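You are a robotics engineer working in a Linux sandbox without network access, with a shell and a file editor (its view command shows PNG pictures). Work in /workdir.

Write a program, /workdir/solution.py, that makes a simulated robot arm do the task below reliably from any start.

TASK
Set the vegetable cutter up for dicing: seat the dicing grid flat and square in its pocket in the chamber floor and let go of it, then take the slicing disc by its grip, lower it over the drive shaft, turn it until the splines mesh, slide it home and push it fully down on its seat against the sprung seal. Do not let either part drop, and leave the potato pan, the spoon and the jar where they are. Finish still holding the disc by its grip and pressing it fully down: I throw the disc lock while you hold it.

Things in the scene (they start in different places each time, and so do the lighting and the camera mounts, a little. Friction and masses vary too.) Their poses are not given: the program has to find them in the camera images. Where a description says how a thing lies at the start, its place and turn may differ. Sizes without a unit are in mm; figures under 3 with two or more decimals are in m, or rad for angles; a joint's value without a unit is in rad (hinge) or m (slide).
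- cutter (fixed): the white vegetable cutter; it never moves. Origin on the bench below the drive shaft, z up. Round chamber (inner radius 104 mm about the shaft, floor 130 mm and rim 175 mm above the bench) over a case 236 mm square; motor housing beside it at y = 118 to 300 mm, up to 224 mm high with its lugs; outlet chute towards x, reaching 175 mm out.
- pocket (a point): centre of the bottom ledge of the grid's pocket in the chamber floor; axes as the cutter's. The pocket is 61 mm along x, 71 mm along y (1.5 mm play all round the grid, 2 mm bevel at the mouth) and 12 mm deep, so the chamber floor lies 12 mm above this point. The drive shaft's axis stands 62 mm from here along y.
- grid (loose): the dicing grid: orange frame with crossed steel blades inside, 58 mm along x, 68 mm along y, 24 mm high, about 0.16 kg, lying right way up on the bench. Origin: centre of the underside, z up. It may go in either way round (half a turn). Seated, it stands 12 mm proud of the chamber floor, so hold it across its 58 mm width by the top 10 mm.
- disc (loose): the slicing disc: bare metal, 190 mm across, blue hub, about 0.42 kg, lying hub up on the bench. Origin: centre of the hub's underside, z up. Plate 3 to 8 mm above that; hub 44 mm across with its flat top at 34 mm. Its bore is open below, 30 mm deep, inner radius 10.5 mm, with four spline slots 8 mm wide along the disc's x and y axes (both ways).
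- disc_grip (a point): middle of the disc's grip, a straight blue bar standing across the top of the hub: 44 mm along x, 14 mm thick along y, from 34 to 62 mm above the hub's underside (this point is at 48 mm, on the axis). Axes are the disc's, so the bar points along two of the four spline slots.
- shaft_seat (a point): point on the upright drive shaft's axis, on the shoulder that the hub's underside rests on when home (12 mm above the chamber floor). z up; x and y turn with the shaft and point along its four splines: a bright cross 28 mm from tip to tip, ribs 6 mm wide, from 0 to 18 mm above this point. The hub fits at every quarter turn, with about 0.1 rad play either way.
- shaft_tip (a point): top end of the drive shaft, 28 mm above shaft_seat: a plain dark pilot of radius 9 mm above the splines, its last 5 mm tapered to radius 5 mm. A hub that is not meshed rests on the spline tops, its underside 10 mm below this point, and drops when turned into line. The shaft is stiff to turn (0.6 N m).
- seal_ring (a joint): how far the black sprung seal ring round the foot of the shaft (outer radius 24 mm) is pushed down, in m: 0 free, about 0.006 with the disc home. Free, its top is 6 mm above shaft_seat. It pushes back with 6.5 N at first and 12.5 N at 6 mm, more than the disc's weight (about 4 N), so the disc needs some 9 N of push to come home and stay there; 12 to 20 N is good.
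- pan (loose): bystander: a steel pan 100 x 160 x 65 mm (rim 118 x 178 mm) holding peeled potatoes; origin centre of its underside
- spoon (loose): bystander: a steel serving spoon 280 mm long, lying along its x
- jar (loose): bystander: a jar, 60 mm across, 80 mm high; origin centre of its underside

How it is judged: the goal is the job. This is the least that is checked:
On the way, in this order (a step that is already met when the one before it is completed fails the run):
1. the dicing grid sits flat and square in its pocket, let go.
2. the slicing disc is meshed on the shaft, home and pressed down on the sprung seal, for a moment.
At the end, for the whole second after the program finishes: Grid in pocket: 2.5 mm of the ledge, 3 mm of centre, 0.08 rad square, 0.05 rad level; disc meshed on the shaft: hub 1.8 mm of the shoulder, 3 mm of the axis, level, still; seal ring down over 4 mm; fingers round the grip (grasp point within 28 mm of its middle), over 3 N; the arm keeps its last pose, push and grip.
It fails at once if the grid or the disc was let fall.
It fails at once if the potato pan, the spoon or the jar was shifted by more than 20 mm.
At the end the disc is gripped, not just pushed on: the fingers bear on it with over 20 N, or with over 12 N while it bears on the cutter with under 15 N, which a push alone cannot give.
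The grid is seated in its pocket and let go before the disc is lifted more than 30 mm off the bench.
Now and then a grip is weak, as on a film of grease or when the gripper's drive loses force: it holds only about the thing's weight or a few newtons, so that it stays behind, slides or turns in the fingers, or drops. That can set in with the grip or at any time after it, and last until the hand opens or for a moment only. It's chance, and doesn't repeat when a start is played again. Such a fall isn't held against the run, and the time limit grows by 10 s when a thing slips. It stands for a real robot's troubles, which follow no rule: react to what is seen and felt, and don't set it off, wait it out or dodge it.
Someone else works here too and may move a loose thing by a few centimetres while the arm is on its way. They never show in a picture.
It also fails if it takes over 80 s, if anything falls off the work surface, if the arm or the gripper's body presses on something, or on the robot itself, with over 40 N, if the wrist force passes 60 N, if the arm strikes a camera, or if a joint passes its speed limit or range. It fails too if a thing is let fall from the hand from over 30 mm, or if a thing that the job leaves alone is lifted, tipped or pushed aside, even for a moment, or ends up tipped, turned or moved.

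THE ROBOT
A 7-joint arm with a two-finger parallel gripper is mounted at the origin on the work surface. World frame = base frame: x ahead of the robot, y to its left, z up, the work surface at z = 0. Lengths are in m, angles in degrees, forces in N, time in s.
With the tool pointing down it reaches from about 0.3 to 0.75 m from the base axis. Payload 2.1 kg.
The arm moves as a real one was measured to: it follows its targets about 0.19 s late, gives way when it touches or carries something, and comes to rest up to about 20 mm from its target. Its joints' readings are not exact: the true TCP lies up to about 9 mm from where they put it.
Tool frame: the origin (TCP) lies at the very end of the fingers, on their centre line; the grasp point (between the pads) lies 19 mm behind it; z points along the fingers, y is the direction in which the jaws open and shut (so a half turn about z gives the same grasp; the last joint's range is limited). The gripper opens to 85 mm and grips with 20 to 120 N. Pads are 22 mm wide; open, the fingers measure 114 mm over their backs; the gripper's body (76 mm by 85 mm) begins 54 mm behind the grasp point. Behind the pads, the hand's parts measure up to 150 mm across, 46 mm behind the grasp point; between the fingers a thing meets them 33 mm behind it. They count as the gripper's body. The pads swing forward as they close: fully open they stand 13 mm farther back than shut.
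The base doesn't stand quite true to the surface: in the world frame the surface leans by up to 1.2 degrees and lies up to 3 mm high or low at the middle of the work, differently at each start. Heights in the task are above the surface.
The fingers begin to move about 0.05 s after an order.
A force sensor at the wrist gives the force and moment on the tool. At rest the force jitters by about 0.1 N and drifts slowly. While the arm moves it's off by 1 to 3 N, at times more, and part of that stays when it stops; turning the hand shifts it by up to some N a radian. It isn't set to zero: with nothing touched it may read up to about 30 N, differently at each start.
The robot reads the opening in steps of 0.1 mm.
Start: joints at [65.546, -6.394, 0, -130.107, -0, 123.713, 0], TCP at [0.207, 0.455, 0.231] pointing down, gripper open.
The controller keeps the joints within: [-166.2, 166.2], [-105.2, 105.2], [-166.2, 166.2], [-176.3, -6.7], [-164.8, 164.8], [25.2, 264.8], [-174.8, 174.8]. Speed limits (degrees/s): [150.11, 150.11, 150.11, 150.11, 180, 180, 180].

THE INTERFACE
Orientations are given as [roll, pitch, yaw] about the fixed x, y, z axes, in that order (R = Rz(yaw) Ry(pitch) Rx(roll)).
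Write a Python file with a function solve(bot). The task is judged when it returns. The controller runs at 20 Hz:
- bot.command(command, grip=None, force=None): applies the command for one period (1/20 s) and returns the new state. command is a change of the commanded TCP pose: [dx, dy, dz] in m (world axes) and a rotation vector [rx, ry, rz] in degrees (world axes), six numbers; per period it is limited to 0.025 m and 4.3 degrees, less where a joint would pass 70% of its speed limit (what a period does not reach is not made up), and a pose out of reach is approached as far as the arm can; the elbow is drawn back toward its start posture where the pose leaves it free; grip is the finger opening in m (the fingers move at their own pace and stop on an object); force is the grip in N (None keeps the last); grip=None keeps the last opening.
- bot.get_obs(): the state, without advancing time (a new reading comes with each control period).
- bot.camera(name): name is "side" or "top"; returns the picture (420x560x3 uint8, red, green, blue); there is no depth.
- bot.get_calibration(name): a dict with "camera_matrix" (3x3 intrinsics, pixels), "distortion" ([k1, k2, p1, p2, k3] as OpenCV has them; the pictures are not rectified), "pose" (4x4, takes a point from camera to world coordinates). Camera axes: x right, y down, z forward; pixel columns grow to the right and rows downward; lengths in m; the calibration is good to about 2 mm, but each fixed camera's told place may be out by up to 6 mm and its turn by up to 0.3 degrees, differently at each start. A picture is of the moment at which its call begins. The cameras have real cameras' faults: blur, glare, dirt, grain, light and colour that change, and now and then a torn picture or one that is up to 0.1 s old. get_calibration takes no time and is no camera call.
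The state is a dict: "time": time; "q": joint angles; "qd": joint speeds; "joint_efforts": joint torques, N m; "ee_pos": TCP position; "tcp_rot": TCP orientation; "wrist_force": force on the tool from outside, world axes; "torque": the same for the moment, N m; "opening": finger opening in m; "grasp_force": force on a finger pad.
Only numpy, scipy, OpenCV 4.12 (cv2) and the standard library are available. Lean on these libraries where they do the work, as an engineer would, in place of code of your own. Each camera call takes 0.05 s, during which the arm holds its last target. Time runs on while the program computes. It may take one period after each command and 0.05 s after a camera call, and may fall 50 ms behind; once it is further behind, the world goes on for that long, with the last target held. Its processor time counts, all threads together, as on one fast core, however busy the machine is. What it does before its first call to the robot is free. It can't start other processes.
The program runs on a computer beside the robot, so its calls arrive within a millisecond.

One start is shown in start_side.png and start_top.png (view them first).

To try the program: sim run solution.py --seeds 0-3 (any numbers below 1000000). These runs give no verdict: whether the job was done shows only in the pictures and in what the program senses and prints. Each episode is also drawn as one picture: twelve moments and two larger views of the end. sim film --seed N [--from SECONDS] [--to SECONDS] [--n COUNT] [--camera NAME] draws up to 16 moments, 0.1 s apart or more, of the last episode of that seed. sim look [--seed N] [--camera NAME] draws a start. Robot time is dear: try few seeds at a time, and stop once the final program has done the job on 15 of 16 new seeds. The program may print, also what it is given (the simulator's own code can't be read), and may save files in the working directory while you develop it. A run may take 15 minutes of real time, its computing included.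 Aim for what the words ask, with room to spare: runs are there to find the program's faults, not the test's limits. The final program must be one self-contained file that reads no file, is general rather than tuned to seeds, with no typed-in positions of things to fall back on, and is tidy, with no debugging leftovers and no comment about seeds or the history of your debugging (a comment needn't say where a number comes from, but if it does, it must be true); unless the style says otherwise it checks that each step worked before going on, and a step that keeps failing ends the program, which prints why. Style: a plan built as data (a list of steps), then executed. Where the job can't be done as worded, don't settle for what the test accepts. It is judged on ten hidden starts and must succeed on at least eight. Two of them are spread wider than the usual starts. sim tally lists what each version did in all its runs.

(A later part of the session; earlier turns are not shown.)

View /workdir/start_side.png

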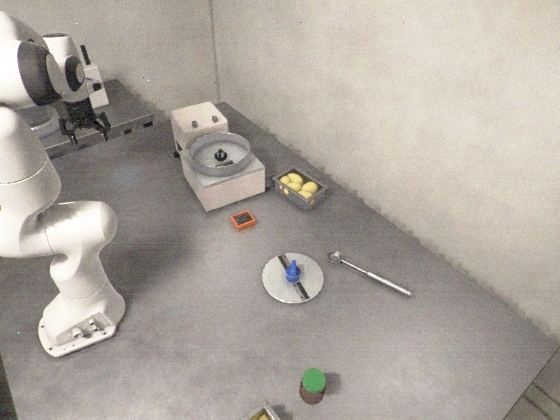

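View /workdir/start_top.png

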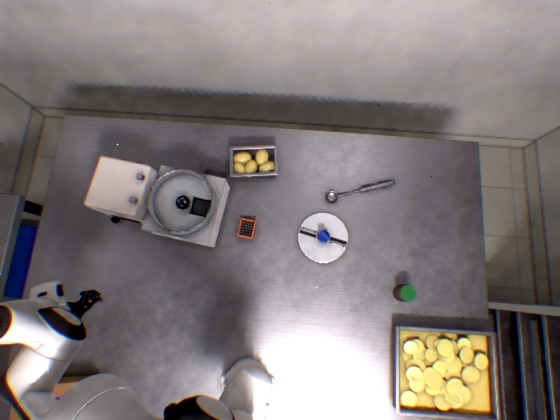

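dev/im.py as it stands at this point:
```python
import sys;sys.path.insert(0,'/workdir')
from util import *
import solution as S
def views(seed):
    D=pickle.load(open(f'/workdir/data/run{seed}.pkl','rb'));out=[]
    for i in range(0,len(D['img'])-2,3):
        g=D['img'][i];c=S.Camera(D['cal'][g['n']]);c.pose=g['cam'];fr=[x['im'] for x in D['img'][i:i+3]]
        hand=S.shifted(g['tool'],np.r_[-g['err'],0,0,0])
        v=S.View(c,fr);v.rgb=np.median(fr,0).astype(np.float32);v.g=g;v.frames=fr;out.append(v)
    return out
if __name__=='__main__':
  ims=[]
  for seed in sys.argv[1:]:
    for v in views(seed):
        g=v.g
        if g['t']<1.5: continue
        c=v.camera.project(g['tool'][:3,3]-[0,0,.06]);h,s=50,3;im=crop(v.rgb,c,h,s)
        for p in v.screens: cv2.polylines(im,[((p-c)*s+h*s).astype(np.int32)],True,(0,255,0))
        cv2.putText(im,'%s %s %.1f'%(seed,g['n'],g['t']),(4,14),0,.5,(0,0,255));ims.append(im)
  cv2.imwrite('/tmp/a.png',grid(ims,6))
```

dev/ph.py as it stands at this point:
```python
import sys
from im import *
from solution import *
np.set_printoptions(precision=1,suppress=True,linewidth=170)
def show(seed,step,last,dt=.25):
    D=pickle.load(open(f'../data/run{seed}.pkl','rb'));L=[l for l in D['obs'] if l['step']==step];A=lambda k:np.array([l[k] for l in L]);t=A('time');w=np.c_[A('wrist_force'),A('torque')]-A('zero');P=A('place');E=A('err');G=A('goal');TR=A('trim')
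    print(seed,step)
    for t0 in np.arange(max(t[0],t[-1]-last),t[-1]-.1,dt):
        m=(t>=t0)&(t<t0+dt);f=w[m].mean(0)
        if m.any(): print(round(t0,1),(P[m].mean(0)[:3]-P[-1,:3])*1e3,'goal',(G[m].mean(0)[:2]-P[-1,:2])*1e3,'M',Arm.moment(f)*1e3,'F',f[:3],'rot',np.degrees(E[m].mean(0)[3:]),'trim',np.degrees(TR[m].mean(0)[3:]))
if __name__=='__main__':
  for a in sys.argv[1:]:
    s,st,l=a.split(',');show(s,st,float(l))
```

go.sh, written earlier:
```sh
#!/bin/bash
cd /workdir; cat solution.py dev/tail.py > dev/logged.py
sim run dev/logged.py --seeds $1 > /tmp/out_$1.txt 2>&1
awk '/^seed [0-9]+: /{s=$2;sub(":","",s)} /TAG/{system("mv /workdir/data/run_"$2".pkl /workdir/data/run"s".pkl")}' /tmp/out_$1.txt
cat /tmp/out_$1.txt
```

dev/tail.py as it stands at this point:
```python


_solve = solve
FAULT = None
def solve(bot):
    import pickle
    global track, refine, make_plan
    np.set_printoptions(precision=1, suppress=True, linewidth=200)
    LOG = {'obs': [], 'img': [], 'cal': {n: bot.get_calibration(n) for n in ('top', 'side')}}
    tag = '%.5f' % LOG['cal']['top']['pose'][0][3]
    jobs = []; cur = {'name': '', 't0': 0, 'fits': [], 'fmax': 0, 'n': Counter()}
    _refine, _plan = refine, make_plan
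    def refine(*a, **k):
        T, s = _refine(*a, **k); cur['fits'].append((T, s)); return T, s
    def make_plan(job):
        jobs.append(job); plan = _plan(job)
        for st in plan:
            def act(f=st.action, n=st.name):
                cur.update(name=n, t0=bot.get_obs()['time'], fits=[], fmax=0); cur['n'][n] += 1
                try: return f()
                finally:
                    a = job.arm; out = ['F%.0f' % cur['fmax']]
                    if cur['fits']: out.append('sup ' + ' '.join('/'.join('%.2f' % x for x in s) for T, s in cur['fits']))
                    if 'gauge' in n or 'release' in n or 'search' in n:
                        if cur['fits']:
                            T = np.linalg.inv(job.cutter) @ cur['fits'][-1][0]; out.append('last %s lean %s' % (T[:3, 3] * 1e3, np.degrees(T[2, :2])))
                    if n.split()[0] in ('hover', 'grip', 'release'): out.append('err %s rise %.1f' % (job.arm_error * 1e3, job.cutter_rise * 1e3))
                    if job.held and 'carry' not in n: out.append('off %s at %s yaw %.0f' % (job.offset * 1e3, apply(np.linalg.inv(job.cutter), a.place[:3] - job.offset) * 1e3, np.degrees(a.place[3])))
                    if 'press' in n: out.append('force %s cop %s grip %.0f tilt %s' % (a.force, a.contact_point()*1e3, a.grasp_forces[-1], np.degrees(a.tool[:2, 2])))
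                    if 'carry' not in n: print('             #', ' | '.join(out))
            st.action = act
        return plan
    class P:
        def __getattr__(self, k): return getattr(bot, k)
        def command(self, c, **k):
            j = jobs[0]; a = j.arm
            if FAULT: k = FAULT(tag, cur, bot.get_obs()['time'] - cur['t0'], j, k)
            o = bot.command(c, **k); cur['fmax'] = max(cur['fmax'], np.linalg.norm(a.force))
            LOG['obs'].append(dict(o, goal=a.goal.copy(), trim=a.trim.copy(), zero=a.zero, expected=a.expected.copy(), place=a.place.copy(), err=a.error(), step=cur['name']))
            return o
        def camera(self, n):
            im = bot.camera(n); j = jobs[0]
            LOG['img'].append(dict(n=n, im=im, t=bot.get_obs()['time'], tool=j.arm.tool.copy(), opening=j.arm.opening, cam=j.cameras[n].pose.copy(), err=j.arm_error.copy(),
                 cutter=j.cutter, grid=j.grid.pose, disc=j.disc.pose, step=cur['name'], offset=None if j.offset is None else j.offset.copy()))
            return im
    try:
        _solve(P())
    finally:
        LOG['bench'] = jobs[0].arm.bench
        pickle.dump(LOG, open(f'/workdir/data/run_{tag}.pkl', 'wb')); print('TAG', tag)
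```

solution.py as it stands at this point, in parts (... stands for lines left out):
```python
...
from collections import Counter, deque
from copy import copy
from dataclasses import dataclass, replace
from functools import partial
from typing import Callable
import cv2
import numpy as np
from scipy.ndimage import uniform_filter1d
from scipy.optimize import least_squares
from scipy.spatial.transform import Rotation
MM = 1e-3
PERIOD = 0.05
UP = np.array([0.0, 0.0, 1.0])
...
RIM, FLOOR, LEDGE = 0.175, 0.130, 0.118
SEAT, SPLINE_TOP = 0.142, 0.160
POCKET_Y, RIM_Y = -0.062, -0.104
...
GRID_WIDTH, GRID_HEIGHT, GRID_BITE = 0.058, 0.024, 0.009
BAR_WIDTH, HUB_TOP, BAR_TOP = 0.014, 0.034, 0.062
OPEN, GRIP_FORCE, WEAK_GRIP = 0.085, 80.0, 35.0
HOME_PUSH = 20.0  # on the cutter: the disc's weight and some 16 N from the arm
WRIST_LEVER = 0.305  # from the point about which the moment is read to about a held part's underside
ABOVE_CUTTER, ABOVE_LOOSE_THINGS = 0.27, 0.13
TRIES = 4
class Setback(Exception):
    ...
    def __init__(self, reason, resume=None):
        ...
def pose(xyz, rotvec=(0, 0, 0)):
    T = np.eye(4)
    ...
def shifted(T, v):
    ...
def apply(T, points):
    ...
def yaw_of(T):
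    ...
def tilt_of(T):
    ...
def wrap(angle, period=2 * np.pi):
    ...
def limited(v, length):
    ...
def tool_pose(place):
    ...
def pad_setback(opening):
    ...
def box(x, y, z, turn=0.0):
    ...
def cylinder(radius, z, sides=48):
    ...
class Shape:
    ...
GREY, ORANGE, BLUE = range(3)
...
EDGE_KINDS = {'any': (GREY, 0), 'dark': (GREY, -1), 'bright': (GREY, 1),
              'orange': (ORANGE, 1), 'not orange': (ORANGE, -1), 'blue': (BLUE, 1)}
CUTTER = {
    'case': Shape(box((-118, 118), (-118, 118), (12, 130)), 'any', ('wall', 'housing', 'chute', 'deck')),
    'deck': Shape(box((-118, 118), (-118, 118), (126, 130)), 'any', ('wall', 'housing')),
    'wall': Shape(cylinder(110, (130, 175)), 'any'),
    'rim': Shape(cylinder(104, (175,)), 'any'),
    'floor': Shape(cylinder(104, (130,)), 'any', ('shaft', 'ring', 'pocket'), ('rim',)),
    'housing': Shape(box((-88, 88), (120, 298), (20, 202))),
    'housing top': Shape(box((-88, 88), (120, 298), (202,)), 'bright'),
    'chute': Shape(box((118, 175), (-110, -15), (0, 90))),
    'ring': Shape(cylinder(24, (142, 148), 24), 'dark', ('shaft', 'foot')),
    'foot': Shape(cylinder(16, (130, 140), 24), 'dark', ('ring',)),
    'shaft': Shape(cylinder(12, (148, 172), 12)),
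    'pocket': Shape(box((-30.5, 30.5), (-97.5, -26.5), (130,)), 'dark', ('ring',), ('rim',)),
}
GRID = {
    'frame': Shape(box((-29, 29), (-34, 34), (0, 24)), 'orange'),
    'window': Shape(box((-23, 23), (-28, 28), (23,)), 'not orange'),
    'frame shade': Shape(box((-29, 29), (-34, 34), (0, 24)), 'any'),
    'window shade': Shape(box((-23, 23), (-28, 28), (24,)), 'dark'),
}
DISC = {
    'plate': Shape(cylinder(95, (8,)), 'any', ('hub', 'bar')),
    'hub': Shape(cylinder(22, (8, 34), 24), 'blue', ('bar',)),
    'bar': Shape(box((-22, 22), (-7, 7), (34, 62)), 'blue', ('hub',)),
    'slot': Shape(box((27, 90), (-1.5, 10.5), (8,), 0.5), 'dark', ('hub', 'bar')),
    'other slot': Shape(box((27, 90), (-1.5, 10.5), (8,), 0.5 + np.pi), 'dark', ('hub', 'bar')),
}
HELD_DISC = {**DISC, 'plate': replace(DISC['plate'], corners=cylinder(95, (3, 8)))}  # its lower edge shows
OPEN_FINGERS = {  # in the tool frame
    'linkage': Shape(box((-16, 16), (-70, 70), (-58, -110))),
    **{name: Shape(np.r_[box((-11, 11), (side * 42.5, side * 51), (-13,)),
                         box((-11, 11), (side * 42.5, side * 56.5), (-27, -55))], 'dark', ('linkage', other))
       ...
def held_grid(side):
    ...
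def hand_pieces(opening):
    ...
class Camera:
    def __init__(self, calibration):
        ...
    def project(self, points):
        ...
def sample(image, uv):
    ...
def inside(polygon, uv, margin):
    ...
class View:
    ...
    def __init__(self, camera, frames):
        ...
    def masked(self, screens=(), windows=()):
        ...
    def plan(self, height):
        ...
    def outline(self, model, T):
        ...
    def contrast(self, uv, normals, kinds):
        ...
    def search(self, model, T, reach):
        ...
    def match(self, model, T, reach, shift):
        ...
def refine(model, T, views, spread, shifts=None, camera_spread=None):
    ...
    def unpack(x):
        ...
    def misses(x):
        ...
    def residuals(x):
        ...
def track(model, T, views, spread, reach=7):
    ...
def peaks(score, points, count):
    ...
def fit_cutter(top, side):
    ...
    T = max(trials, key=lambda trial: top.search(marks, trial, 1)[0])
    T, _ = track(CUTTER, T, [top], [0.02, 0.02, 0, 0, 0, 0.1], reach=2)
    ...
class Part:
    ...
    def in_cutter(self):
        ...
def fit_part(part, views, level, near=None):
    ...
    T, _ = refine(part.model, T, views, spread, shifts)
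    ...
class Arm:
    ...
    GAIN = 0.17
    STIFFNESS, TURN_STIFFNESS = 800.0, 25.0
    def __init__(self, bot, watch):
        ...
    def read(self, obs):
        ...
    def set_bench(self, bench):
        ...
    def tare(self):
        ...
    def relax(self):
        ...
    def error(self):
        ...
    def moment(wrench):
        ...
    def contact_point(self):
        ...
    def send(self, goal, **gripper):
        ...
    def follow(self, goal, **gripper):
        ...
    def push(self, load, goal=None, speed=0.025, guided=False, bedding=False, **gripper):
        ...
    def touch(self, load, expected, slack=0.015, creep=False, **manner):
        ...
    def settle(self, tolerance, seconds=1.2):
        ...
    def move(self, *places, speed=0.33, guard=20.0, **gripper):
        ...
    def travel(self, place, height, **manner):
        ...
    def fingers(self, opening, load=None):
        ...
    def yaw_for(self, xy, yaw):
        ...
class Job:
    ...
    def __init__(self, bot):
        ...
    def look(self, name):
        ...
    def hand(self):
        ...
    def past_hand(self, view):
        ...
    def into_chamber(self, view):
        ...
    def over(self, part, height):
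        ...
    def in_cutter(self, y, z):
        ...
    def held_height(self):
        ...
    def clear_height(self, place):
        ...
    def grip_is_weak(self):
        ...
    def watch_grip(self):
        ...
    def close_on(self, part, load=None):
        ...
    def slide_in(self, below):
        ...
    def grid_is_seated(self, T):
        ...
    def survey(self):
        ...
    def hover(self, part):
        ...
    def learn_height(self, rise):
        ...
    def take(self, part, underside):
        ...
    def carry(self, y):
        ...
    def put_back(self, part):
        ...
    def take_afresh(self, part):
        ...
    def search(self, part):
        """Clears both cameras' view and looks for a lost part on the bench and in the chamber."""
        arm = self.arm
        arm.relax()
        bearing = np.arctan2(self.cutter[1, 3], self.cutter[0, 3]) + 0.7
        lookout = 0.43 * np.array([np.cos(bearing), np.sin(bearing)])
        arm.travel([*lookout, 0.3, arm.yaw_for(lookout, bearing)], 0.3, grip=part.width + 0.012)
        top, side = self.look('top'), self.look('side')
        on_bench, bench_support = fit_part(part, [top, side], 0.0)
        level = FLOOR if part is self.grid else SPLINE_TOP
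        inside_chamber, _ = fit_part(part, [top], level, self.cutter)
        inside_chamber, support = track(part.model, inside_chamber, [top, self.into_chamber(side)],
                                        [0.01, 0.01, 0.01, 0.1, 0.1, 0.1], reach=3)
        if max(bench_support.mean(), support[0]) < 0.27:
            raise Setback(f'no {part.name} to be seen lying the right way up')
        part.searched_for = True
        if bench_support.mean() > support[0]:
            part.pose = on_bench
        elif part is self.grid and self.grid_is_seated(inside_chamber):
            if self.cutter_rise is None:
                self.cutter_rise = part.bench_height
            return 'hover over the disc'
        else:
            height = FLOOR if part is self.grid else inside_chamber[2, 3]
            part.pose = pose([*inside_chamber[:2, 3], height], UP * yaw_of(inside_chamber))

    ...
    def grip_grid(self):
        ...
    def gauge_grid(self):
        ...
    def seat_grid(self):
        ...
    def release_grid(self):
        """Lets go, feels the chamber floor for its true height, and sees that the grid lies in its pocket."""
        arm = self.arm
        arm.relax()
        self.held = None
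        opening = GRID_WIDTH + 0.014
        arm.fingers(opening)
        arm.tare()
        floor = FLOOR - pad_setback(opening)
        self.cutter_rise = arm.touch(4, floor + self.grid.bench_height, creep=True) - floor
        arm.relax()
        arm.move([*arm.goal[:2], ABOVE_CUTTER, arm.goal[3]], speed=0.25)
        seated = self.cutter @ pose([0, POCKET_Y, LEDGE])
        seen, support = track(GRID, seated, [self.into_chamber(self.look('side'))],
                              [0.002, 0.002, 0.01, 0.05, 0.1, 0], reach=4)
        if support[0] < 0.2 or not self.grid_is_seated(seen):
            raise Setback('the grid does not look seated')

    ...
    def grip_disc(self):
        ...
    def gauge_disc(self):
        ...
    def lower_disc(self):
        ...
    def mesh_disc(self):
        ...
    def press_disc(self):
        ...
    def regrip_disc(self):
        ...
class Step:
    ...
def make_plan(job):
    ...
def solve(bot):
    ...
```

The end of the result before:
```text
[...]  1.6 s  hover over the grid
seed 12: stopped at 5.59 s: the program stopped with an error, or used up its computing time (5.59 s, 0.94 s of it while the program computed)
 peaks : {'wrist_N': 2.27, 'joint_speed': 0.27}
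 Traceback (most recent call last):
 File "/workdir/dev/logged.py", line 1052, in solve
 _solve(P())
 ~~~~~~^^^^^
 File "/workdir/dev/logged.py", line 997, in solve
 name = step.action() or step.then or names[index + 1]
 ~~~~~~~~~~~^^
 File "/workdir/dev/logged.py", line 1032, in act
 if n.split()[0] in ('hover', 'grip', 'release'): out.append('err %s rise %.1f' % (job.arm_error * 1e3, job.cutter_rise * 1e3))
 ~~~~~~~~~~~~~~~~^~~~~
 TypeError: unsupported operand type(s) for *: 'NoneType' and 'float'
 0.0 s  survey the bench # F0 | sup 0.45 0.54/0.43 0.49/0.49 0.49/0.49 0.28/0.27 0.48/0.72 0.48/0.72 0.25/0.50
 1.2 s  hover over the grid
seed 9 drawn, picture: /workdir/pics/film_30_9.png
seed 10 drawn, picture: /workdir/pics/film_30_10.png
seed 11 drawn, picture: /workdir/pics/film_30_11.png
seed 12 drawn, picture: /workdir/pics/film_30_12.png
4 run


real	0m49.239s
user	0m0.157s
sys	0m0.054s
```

```bash
cd /workdir; sed -i 's/job.cutter_rise \* 1e3/(job.cutter_rise or 0) * 1e3/' dev/tail.py; python3 - <<'E'
s=open('solution.py').read()
a="""self.grid.bench_height, creep=True) - floor
"""
s=s.replace(a,a+"        self.learn_height(self.cutter_rise)\n")
s=s.replace("""                self.cutter_rise = part.bench_height
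""","""                self.cutter_rise = part.bench_height
            self.learn_height(self.cutter_rise)
""")
open('solution.py','w').write(s)
E
wc solution.py; time dev/go.sh 9-12 dev/fault1.py
```

```text
 1007  5608 47278 solution.py
seed 9: ran (69.87 s, 2.22 s of it while the program computed)
 peaks : {'wrist_N': 15.94, 'joint_speed': 0.39}; upsets: ['grid was moved 22 mm at 4.1 s']
 0.0 s  survey the bench # F0 | sup 0.36 0.39/0.50 0.40/0.48 0.41/0.48 0.30/0.31 0.55/0.55 0.55/0.55 0.35/0.31
 1.3 s  hover over the grid
 the grid lies 22 mm from where it was # F3 | sup 0.45 0.49 0.48 0.25 0.64 0.49 0.50 0.28 | err [ -2.8 -13.3   0. ] rise 0.0
 8.0 s  grip the grid # F7 | err [ -4.7 -16.2   3.8] rise 0.0 | off [ -4.7 -16.2  15.2] at [-130.7 -274.8    0. ] yaw 128
 16.1 s  carry the grid
 FAULT
 setback: the grip on the grid has gone weak
 18.3 s  take the grid afresh # F3
 setback: the grid slipped out of the fingers
 18.7 s  search for the grid # F5 | sup 0.38/0.43 0.39/0.43 0.27/0.29 0.16 0.20 0.17 0.19/0.19 | last [ -5.7 -10.9 122.8] lean [-10.4   2.3]
 21.6 s  hover over the grid # F3 | sup 0.43 0.37 0.36 0.25 | err [ -3.8 -19.2   3.8] rise 0.0
 25.6 s  grip the grid # F4 | err [ -6.6 -23.3   8.4] rise 0.0 | off [ -6.6 -23.3  19. ] at [  11.3 -157.8    0. ] yaw 109
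 32.6 s  carry the grid
 35.2 s  gauge the grid # F4 | sup 0.50 0.49 | last [  -7.8 -106.2  175. ] lean [2.  0.9] | off [  0.8 -19.3  19.1] at [  -8.2 -106.6  175. ] yaw 97
 37.3 s  seat the grid # F8 | off [  0.8 -19.3  19.1] at [  0.8 -61.7 117.9] yaw 97
 42.7 s  release the grid # F9 | sup 0.50 | last [  0.5 -62.3 119.4] lean [-1.6  1. ] | err [ -2.4 -16.4   2.3] rise 2.3
 46.6 s  hover over the disc # F3 | sup 0.52 0.61 0.61 0.33 | err [-10.7 -10.7   2.3] rise 2.3
 51.0 s  grip the disc # F4 | err [-10.7 -10.7   2.3] rise 2.3 | off [-10.7 -10.7  37.6] at [-332.2 -692.1    3.3] yaw -17
 55.7 s  carry the disc
 61.2 s  gauge the disc # F0 | sup 0.55 0.58 | last [ -2.8   0.6 196.1] lean [-2.2  0.7] | off [ -4.5 -15.   37.6] at [ -1.9   1.2 196.1] yaw 7
 61.4 s  lower the disc # F6 | off [ -4.5 -15.   37.6] at [  1.5   0.7 159.3] yaw 7
 63.7 s  mesh the disc # F8 | off [ -4.5 -15.   37.6] at [  0.2  -0.2 155.5] yaw 25
 64.6 s  press the disc home # F21 | off [ -4.5 -15.   37.6] at [ -1.2  -0.3 140.8] yaw 26 | force [-0.2 -0.1 19.8] cop [5.  2.6] grip 81 tilt [ 0.5 -0.3]
 The grid is seated and the disc is held home: throw the lock.
seed 10: ran (70.98 s, 2.23 s of it while the program computed)
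 peaks : {'wrist_N': 16.6, 'joint_speed': 0.41}
 0.0 s  survey the bench # F0 | sup 0.55 0.55/0.49 0.45/0.42 0.45/0.41 0.22/0.22 0.71/0.59 0.71/0.59 0.51/0.41
 1.4 s  hover over the grid # F4 | sup 0.62 0.41 0.41 0.21 | err [-2.4 -9.9  0. ] rise 0.0
 6.3 s  grip the grid # F6 | err [ -4.4 -12.2   4.2] rise 0.0 | off [ -4.4 -12.2  16.2] at [-180.1 -266.7    0. ] yaw 0
 12.9 s  carry the grid
 17.1 s  gauge the grid
 FAULT # F2 | off [ -4.4 -12.2  16.2] at [   1.5 -102.9  196.5] yaw -80
 setback: the grip on the grid has gone weak
 17.5 s  take the grid afresh # F2
 setback: the grid slipped out of the fingers
 17.9 s  search for the grid # F3 | sup 0.47/0.44 0.47/0.43 0.35/0.26 0.25 0.26 0.19 0.27/0.19 | last [ -1.6 -62.3 113.6] lean [2.7 0. ]
 21.1 s  hover over the grid # F4 | sup 0.44 0.41 0.41 0.30 | err [ -2.4 -11.3   4.2] rise 0.0
 25.7 s  grip the grid # F7 | err [ -2.9 -11.8   5.1] rise 0.0 | off [ -2.9 -11.8  15.6] at [ -40.4 -268.1    0. ] yaw -14
 33.1 s  carry the grid
 36.9 s  gauge the grid # F4 | sup 0.48 0.49 | last [  -2.9 -108.9  175. ] lean [ 0.3 -0.4] | off [ 0.9 -6.4 15.8] at [  -2.9 -109.1  175. ] yaw -80
 39.2 s  seat the grid # F9 | off [ 0.9 -6.4 15.8] at [  1.7 -62.8 117.9] yaw -80
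 43.6 s  release the grid # F10 | sup 0.47 | last [  0.6 -62.6 119. ] lean [-0.7  1.2] | err [ -1.5 -10.    3.1] rise 3.1
 47.2 s  hover over the disc # F3 | sup 0.65 0.61 0.61 0.39 | err [ -4.2 -11.7   3.1] rise 3.1
 50.3 s  grip the disc # F6 | err [ -4.2 -11.7   3.1] rise 3.1 | off [ -4.2 -11.7  38. ] at [-351.9 -351.9    0.9] yaw -85
 55.1 s  carry the disc
 59.7 s  gauge the disc # F0 | sup 0.67 0.66 | last [ -2.2  -1.5 199.6] lean [-0.1  0.9] | off [  2.4 -12.8  38. ] at [ -2.2  -1.7 199.6] yaw 10
 59.9 s  lower the disc # F5 | off [  2.4 -12.8  38. ] at [  1.7  -0.  158.8] yaw 10
 62.4 s  mesh the disc # F11 | off [  2.4 -12.8  38. ] at [  1.1  -1.3 155.7] yaw -72
 65.9 s  press the disc home # F21 | off [  2.4 -12.8  38. ] at [  0.2   0.3 141.1] yaw -75 | force [-1.9 -0.7 21. ] cop [9.3 1.8] grip 81 tilt [-0.1 -0. ]
 The grid is seated and the disc is held home: throw the lock.
seed 11: ran (48.43 s, 4.38 s of it while the program computed)
 peaks : {'wrist_N': 7.08, 'joint_speed': 0.41}
 0.0 s  survey the bench # F0 | sup 0.27 0.28/0.35 0.35/0.57 0.37/0.57 0.27/0.31 0.29/0.50 0.29/0.51 0.11/0.30
 1.5 s  hover over the grid # F3 | sup 0.56 0.56 0.56 0.31 | err [-6.  -9.1  0. ] rise 0.0
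 7.6 s  grip the grid # F5 | err [-5.  -8.4 -2.4] rise 0.0 | off [-5.  -8.4 10.7] at [ 104.9 -603.    -0. ] yaw 56
 14.6 s  carry the grid
 18.8 s  gauge the grid # F3 | sup 0.43 0.44 | last [  -6.5 -105.2  175. ] lean [-0.1  1.2] | off [ 2.3 -8.5 10.8] at [  -6.6 -105.7  175. ] yaw 74
 20.8 s  seat the grid # F8 | off [ 2.3 -8.5 10.8] at [  2.2 -60.9 118.1] yaw 74
 26.2 s  release the grid # F9 | sup 0.40 | last [  0.  -61.9 120.7] lean [-0.8  0.3] | err [-5.3 -8.9 -1.9] rise -1.9
 29.4 s  hover over the disc # F3 | sup 0.60 0.53 0.52 0.29 | err [-2.4 -8.9 -1.9] rise -1.9
 32.1 s  grip the disc # F5 | err [-2.4 -8.9 -1.9] rise -1.9 | off [-2.4 -8.9 33. ] at [  24.4 -339.2   -1.4] yaw 95
 36.7 s  carry the disc
 FAULT
 setback: the grip on the disc has gone weak
 39.1 s  take the disc afresh # F7
 setback: the disc slipped out of the fingers
 39.4 s  search for the disc # F6 | sup 0.13/0.05 0.14/0.06 0.11/0.06 0.25 0.24 0.23 0.25/0.17 | last [ -3.7  -2.3 140.7] lean [ 3.6 -3.2]
 setback: no disc to be seen lying the right way up
 42.7 s  search for the disc # F2 | sup 0.17/0.10 0.21/0.04 0.09/0.06 0.25 0.25 0.27 0.25/0.11 | last [  0.2  -2.4 137.8] lean [ 0.6 -1.8]
 setback: no disc to be seen lying the right way up
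 44.2 s  search for the disc # F1 | sup 0.10/0.06 0.10/0.06 0.12/0.02 0.25 0.25 0.23 0.26/0.19 | last [ -3.5  -1.8 138.9] lean [ 4.5 -2.9]
 setback: no disc to be seen lying the right way up
 45.6 s  search for the disc # F1 | sup 0.16/0.04 0.13/0.05 0.09/0.07 0.24 0.24 0.26 0.25/0.13 | last [  0.7  -2.4 136.6] lean [ 0.6 -2.5]
 Stopping: could not search for the disc in 4 tries: no disc to be seen lying the right way up.
seed 12: stopped at 80.00 s: out of time (80.0 s, 1.99 s of it while the program computed)
 peaks : {'wrist_N': 10.89, 'joint_speed': 0.42}
 0.0 s  survey the bench # F0 | sup 0.45 0.54/0.43 0.49/0.49 0.49/0.49 0.28/0.27 0.48/0.72 0.48/0.72 0.25/0.50
 1.4 s  hover over the grid # F2 | sup 0.55 0.51 0.52 0.27 | err [ -3.  -14.1   0. ] rise 0.0
 5.9 s  grip the grid # F7 | err [ -6.5 -17.9   6.5] rise 0.0 | off [ -6.5 -17.9  23.1] at [  -1.8 -311.1   -0. ] yaw 102
 12.4 s  carry the grid
 15.9 s  gauge the grid # F3 | sup 0.43 0.44 | last [ -2.3 -99.5 175. ] lean [-2.   1.7] | off [ -5.1 -21.2  21.2] at [  -1.2 -100.6  175. ] yaw 78
 18.1 s  seat the grid # F10 | off [ -5.1 -21.2  21.2] at [  1.7 -63.9 128.6] yaw 79
 setback: felt no way in for the grid
 26.0 s  carry the grid
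 28.5 s  gauge the grid # F3 | sup 0.44 0.44 | last [   0.6 -103.   175. ] lean [-0.7  2.2] | off [ -4.9 -20.9  21.3] at [   0.5 -104.4  175. ] yaw 79
 30.6 s  seat the grid # F19 | off [ -4.9 -20.9  21.3] at [  2.1 -57.4 117.8] yaw 79
 39.2 s  release the grid # F9 | sup 0.43 | last [ -0.  -61.8 123.2] lean [-0.7  0.2] | err [ -7.8 -19.7   8.4] rise 8.4
 42.6 s  hover over the disc # F3 | sup 0.68 0.73 0.73 0.49 | err [ -9.7 -14.8   8.4] rise 8.4
 46.2 s  grip the disc # F6 | err [ -9.7 -14.8   8.4] rise 8.4 | off [ -9.7 -14.8  43.2] at [ -66.4 -543.8    3.1] yaw -70
 53.2 s  carry the disc
 57.9 s  gauge the disc # F0 | sup 0.65 0.67 | last [ -7.1   1.8 196.7] lean [0.1 0.7] | off [  0.2 -22.6  43.2] at [ -7.1   1.7 196.7] yaw -11
 58.0 s  lower the disc
 FAULT # F5
 setback: the disc slipped out of the fingers
 58.7 s  search for the disc # F7 | sup 0.43/0.09 0.39/0.08 0.20/0.09 0.45 0.46 0.33 0.46/0.36 | last [ -6.3  14.6 167.2] lean [-1.3  0.7]
 61.2 s  hover over the disc # F6 | sup 0.69 | err [ -9.7 -14.8   8.4] rise 8.4
 63.3 s  grip the disc # F7 | err [ -9.7 -14.8   8.4] rise 8.4
 setback: no good grip on the disc (2 mm, 0 N)
 68.8 s  hover over the disc # F2 | sup 0.75 | err [ -9.7 -14.8   8.4] rise 8.4
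 70.2 s  grip the disc # F6 | err [ -9.7 -14.8   8.4] rise 8.4
 setback: no good grip on the disc (2 mm, 0 N)
 75.6 s  hover over the disc # F2 | sup 0.69 | err [ -9.7 -14.8   8.4] rise 8.4
 77.2 s  grip the disc # F1 | err [ -9.7 -14.8   8.4] rise 8.4
seed 9 drawn, picture: /workdir/pics/film_34_9.png
seed 10 drawn, picture: /workdir/pics/film_34_10.png
seed 11 drawn, picture: /workdir/pics/film_34_11.png
seed 12 drawn, picture: /workdir/pics/film_34_12.png
4 run


real	4m15.336s
user	0m0.167s
sys	0m0.074s
```

```bash
cd /workdir/dev; python3 - <<'E'
from im import *
ims=[]
for seed in(9,10,11,12):
    k=0
    for v in views(seed):
        g=v.g
        if 'search' in g['step'] and k<2:
            k+=1;ims.append(crop(v.rgb,v.camera.project(g['cutter'][:3,3]+[0,-.12,.1]),75,3))
for v in views(12):
    g=v.g
    if g['step']=='gauge the grid': ims.append(crop(v.rgb,v.camera.project(g['tool'][:3,3]),37.5 .__int__(),6));ims[-1]=cv2.resize(ims[-1],(450,450))
    if g['step']=='hover over the disc' and 60<g['t']<72: ims.append(crop(v.rgb,v.camera.project(g['cutter'][:3,3]+[0,0,.2]),45,5))
cv2.imwrite('/tmp/a.png',grid(ims,4))
E
python3 - <<'E'
from ph import *
show(12,'seat the grid',19,.4)
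E
```

View /tmp/a.png

```text
12 seat the grid
20.2 [-1.3 -1.6 45.5] goal [-3.  -3.3] M [101.8  37.3  11.4] F [ 0.2 -0.5 -0. ] rot [ 0.  -0.6  0.2] trim [-0.7 -1.2 -0.8]
20.6 [-3.2 -3.5 30.3] goal [-3.2 -4.3] M [122.   17.2   1.3] F [ 0.1 -0.5 -0.5] rot [-0.  -0.   0.3] trim [-0.7 -1.5 -0.5]
21.0 [-4.1 -4.  24. ] goal [-3.2 -4.3] M [ 83.6 -33.8   6.9] F [-0.  -0.4 -0. ] rot [0.  0.1 0.3] trim [-0.7 -1.4 -0. ]
21.4 [-3.3 -4.1 14.1] goal [-3.2 -4.3] M [157.  -43.4  11.3] F [-0.4 -0.6  1.6] rot [0.  0.  0.4] trim [-0.7 -1.3  0.5]
21.8 [-2.2 -4.  11.6] goal [-3.3 -4.8] M [132.  -15.8  -2.4] F [-1.1 -0.4  5. ] rot [0.  0.2 0.3] trim [-0.6 -1.2  0.9]
22.2 [-1.9 -4.2 11.5] goal [-3.6 -7.4] M [111.7 -11.5 -13.4] F [-1.   0.8  7.2] rot [ 0.   0.3 -0.1] trim [-0.6 -0.9  1. ]
22.6 [-1.5 -6.3 11.1] goal [-3.5 -9.1] M [-43.5 -46.4   0.5] F [-0.2  1.4  8.1] rot [ 0.1  0.3 -0.2] trim [-0.6 -0.5  0.8]
23.0 [-1.3 -8.2 10.7] goal [-4.9 -7.8] M [-102.3  -93.8  -14.9] F [-0.   1.5  9. ] rot [ 0.1  0.4 -0.1] trim [-0.5  0.   0.6]
23.4 [-1.3 -8.1 10.8] goal [-4.8 -6.2] M [-79.7 -43.6  -0.8] F [0.9 0.7 8.1] rot [ 0.1  0.4 -0.1] trim [-0.3  0.5  0.5]
23.8 [-1.4 -8.  10.7] goal [-4. -5.] M [-71.8  -4.7  22.5] F [ 2.1 -0.5  7.6] rot [ 0.1  0.4 -0.1] trim [-0.2  1.   0.3]
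24.2 [-1.6 -7.6 10.6] goal [-3.2 -3.9] M [-83.5  -8.8  15.5] F [ 1.4 -1.8  8.4] rot [ 0.1  0.4 -0.2] trim [-0.1  1.5  0.1]
24.6 [-2.  -7.1 10.5] goal [-2.6 -3.1] M [-84.5  11.5  23.6] F [ 2.1 -2.6  8.6] rot [ 0.1  0.3 -0.2] trim [ 0.1  2.  -0.2]
25.0 [-2.  -7.  10.6] goal [-2.2 -3. ] M [-57.9 -18.1  10.6] F [ 3.3 -2.7  7.1] rot [ 0.1  0.3 -0.2] trim [ 0.3  2.4 -0.5]
25.4 [-2.  -6.9 10.8] goal [-3.5 -3.3] M [-47.7 -79.9  10.3] F [ 3.3 -2.9  6.4] rot [ 0.1  0.1 -0.1] trim [ 0.4  2.7 -0.8]
25.8 [-1.9 -6.7 10.7] goal [-4.5 -3.6] M [-165.7 -147.8  -18. ] F [ 2.3 -2.8  7.6] rot [ 0.  -0.1 -0.1] trim [ 0.4  2.7 -0.9]
30.6 [-10.7 -45.1  57.2] goal [-10.4 -43.8] M [-45.7 -76.1 -18. ] F [-0.3 -0.   1.3] rot [-0.1  0.2 -0. ] trim [ 0.6 -1.4  0.4]
31.0 [ -8.  -36.4  61.3] goal [ -5.3 -18.8] M [  4.   53.1 -14.9] F [ 0.1 -0.1  0.1] rot [-0.3  0.7 -0.6] trim [ 0.4 -0.9  0. ]
31.4 [-5.6 -7.  72.4] goal [-2.1  0.3] M [-57.2 -42.   -9.8] F [-0.2  0.3  0.3] rot [-0.6  0.7 -0.5] trim [-0.3  0.2 -0.9]
31.8 [-3.8  2.7 72.6] goal [-2.   0.8] M [-1.4 11.2 -6.8] F [0.  0.  0.1] rot [-0.4 -0.1  0.1] trim [-1.1  0.5 -1.1]
32.2 [-0.6  0.6 69.2] goal [-2.   0.8] M [  0.6 -16.4  -4.2] F [-0.   0.  -0.1] rot [ 0.  -0.2  0.1] trim [-1.3  0.2 -0.9]
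32.6 [-0.   0.3 69.6] goal [-2.   0.8] M [-4.2 -5.1 -3.9] F [-0.   0.  -0.1] rot [ 0.1 -0.2  0.1] trim [-1.2  0.  -0.8]
33.0 [-0.1  0.3 69.5] goal [-2.1  0.4] M [28.8 -9.3 -6.1] F [ 0.  -0.1  0.1] rot [ 0.1 -0.2  0.1] trim [-1.1 -0.2 -0.8]
33.4 [-5.1 -0.2 62. ] goal [-2.3 -0.9] M [-14.1 -36.7  -1.6] F [-0.1  0.1  0.3] rot [ 0.1 -0.7  0. ] trim [-0.9 -0.8 -0.7]
33.8 [-5.5 -1.9 42.7] goal [-2.9 -3.5] M [48.9  7.4  0.8] F [-0.  -0.1  0.1] rot [ 0.1 -0.2  0.2] trim [-0.8 -1.4 -0.6]
34.2 [-3.3 -3.6 29.1] goal [-3.  -4.1] M [ 41.2 -22.2  -0.6] F [-0.1 -0.1  0.3] rot [0.1 0.1 0.4] trim [-0.7 -1.4 -0.1]
34.6 [-2.3 -3.6 20.9] goal [-3.  -4.1] M [85.1 36.7 -2.1] F [ 0.1 -0.2  0.4] rot [0.1 0.1 0.4] trim [-0.6 -1.3  0.4]
35.0 [-2.5 -3.8 12.4] goal [-3.  -4.1] M [101.5 -38.4  -2.3] F [-0.8 -0.2  3. ] rot [0.1 0.1 0.3] trim [-0.5 -1.3  0.9]
35.4 [-1.9 -3.8 11.6] goal [-3.1 -5.4] M [ 69.5   1.2 -19.6] F [-1.3  0.4  6.5] rot [ 0.   0.2 -0. ] trim [-0.4 -1.1  1. ]
35.8 [-1.7 -4.3 11.5] goal [-2.4 -8. ] M [-43.5  11.3  -8.8] F [-0.5  1.4  6.8] rot [ 0.   0.3 -0.1] trim [-0.4 -0.8  0.8]
36.2 [-1.3 -7.1 10.9] goal [-1.7 -6.3] M [-259.2  -49.8  -15. ] F [-0.3  1.8  8.3] rot [ 0.1  0.3 -0.1] trim [-0.3 -0.4  0.6]
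36.6 [-1.2 -7.3 10.8] goal [-2.2 -3.7] M [-249.3  -36.4   -9.6] F [0.  1.1 8. ] rot [ 0.1  0.4 -0.1] trim [-0.1  0.1  0.5]
37.0 [-1.2 -7.2 10.8] goal [-2.  -3.2] M [-195.8  -16.    -9.9] F [ 0.6 -0.7  7.2] rot [ 0.1  0.3 -0.1] trim [0.  0.6 0.3]
37.4 [-1.4 -6.  10.6] goal [-2.1 -2.1] M [-128.3  -23.1   -9.6] F [ 1.1 -2.   7.7] rot [ 0.1  0.3 -0.2] trim [0.2 1.1 0.1]
37.8 [-1.5 -4.9 10.5] goal [-2.1 -1. ] M [-119.3  -39.4  -18.4] F [ 1.  -2.4  8.2] rot [ 0.1  0.3 -0.3] trim [ 0.3  1.5 -0.3]
38.2 [-1.  -2.7 10. ] goal [-2.8  0.8] M [-72.6 -48.  -17.2] F [ 2.6 -2.   5.9] rot [ 0.1  0.3 -0.4] trim [ 0.5  1.9 -0.9]
38.6 [-0.1  0.   1.4] goal [-3.3  1.8] M [ 141.2 -224.9  116.5] F [ 0.7 -3.4  6.4] rot [-0.1 -0.5 -0.3] trim [ 0.7  1.9 -0.9]
39.0 [-0.  0.  0.] goal [-3.3  1.8] M [ 153.  -296.7  239. ] F [-0.2 -2.8  7.8] rot [-0.1 -0.6 -0.2] trim [ 1.1  1.2 -0.6]
/workdir/dev/ph.py:9: RuntimeWarning: Mean of empty slice.
  m=(t>=t0)&(t<t0+dt);f=w[m].mean(0)
numpy/_core/_methods.py:136: RuntimeWarning: invalid value encountered in divide
  ret = um.true_divide(
```

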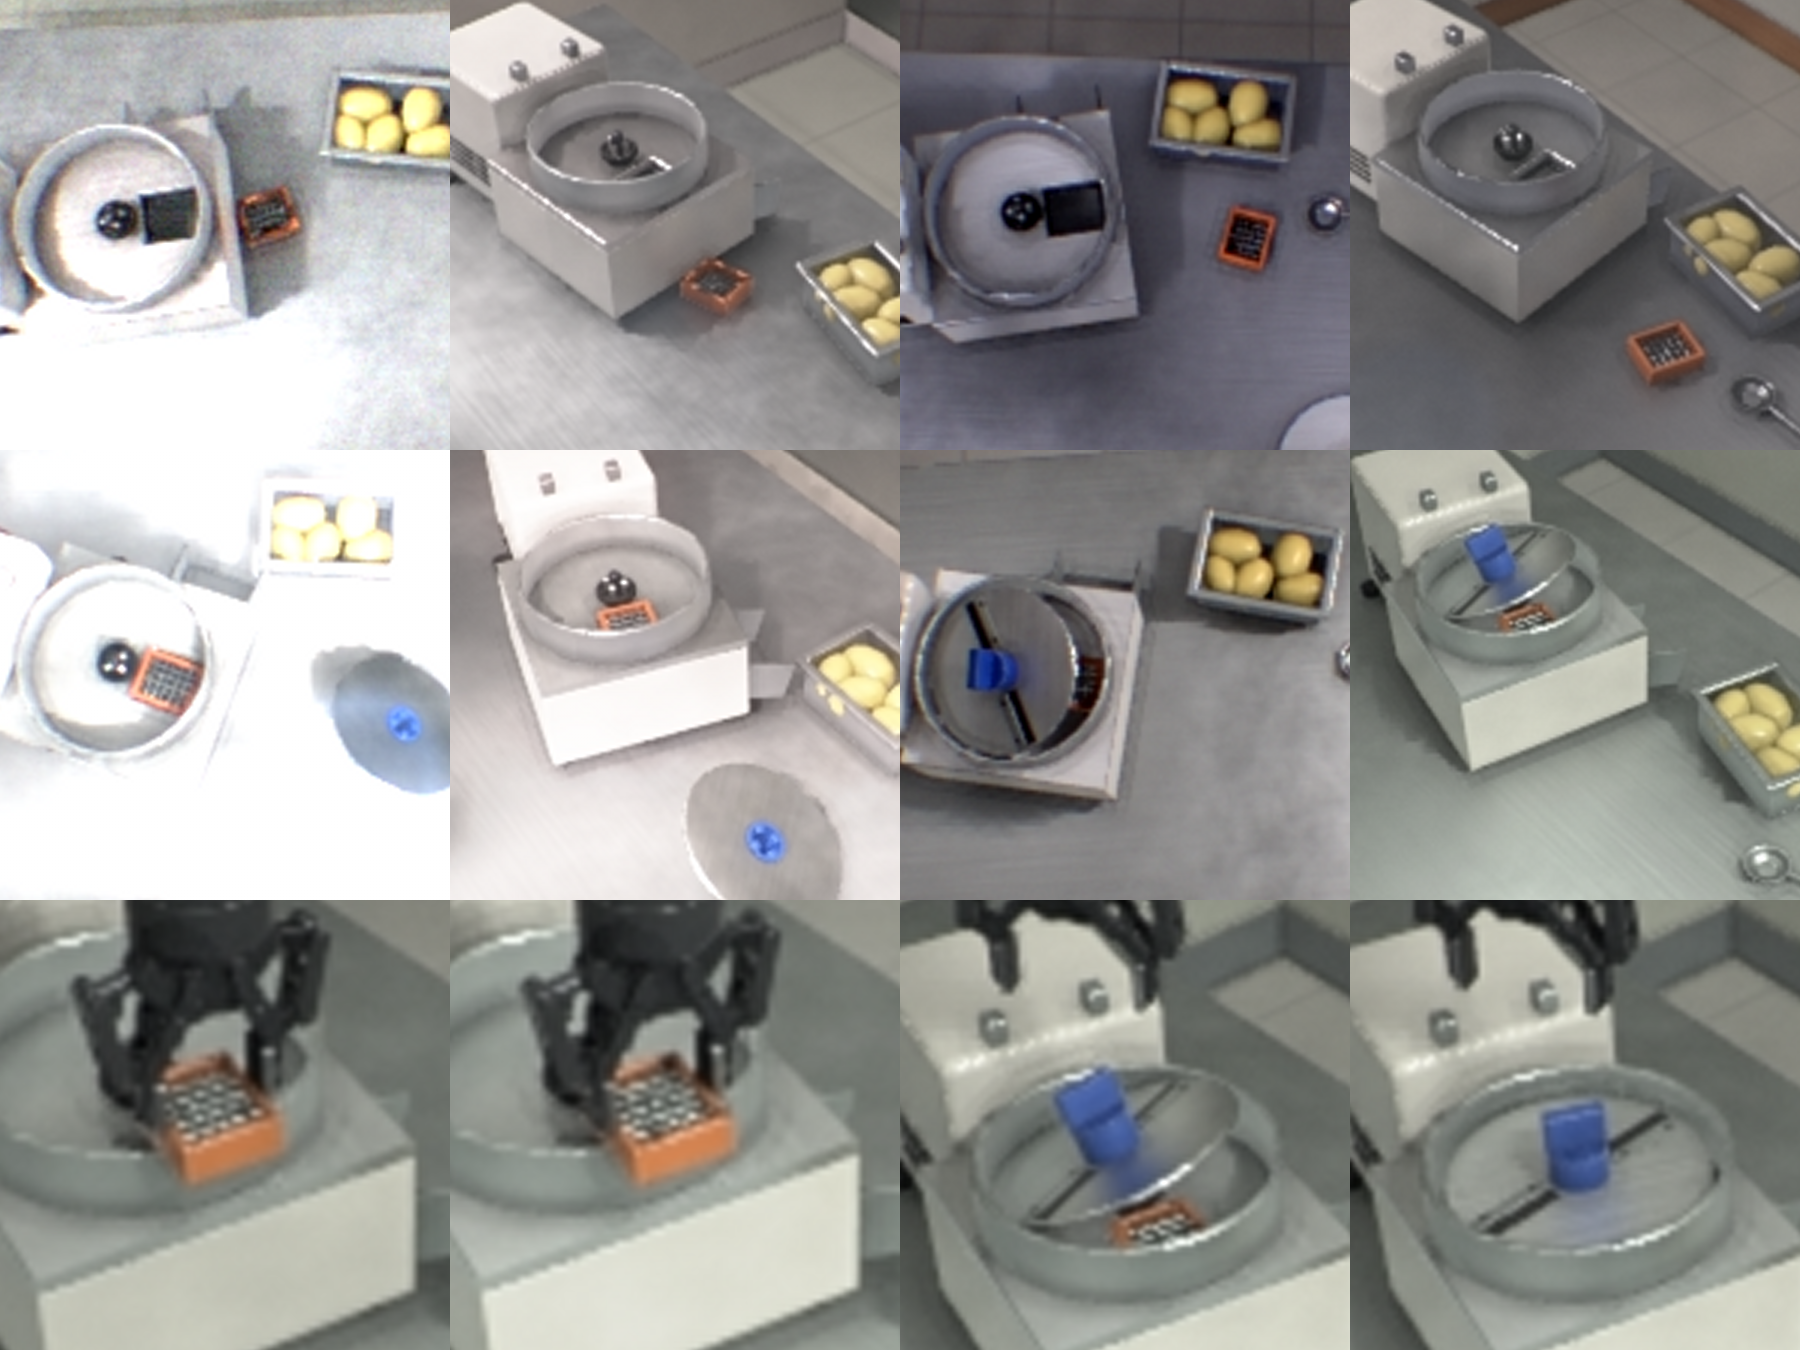

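```bash
cd /workdir/dev; cat > t15.py <<'E'
from im import *
from solution import *
np.set_printoptions(precision=2,suppress=True,linewidth=190)
acc=[];rows=[]
for seed in range(13):
    vs=[v for v in views(seed) if .05<v.g['opening']<.06 and v.g['n']=='side']
    v=vs[0];tool=v.g['tool'];C=v.g['cutter'];yaw=yaw_of(C)+wrap(yaw_of(tool)-np.pi/2-yaw_of(C),np.pi)
    guess=pose([*tool[:2,3]+[0,.008],RIM],UP*yaw);M=held_grid(-1);T,s=track(M,guess,[v],[.02,.02,0,0,0,0])
    z=np.arange(-12,75,.5);x=np.arange(-5,22,1.)
    P=np.stack(np.broadcast_arrays(x[None],-34,z[:,None]),-1)*1e-3
    prof=sample(v.layers,v.camera.project(apply(T,P))).mean(1);acc.append(prof/np.ptp(prof,axis=0))
    row=[]
    for k in GRID:
        for part in('near','far'):
            p,n,at,w=v.match({kk:(s if kk==k else replace(s,edge=None)) for kk,s in M.items()},T,2,0)
            m=(p[:,1]<-.026)&(n[:,1]>.6) if part=='near' else (p[:,1]>.026)&(n[:,1]<-.6)
            e=(at-(v.camera.project(apply(T,p))*n).sum(1))*-np.sign(n[:,1]);row.append(np.median(e[m&(w>.2)]) if (m&(w>.2)).any() else np.nan)
    rows.append(row);print(seed,np.array(row))
print(list(GRID),'px up\n',np.nanmean(rows,0),np.nanstd(rows,0))
A=np.array(acc);plot(z/4,[('orange',(A[...,1]-A[...,1].min(1,keepdims=True)).T),('grey',(A[...,0]-A[...,0].min(1,keepdims=True)).T),('mean',A.mean(0)[:,:2]-A.mean(0)[:,:2].min(0))],'/tmp/a.png',H=300)
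E
python3 t15.py
```

View /tmp/a.png

```text
0 [ 0.    0.75 -0.25 -0.75  0.   -0.88 -1.    0.25]
1 [-0.25  0.5   0.   -1.25  0.5  -0.5  -0.5   0.  ]
2 [ 0.   -0.25  0.25 -1.5   0.12 -1.25  0.    0.  ]
3 [ 0.    0.5  -0.25 -1.62  0.25 -1.25  0.   -0.25]
4 [ 0.    0.25  0.   -1.25  0.   -0.75 -0.5   0.25]
5 [ 0.    0.25  0.25 -1.75  0.   -1.25 -0.25 -0.25]
6 [ 0.    0.5  -0.25 -1.5   0.   -0.75 -0.25  0.25]
7 [-0.25  0.5   0.   -1.5   0.   -1.5   0.   -0.5 ]
8 [ 0.    0.25  0.25   nan -0.25 -0.5  -0.25  0.12]
9 [-0.25  0.25  0.    0.75  0.25  0.75  0.12 -0.5 ]
10 [ 0.25  0.   -0.12  0.    0.    0.    1.25 -0.75]
11 [-0.25  0.62  0.75 -1.75   nan  0.   -0.25 -0.25]
12 [ 0.    0.38  0.   -1.5   0.25 -0.75 -0.5   0.  ]
['frame', 'window', 'frame shade', 'window shade'] px up
 [-0.06  0.35  0.05 -1.14  0.09 -0.66 -0.16 -0.12] [0.14 0.26 0.27 0.74 0.18 0.6  0.5  0.31]
```

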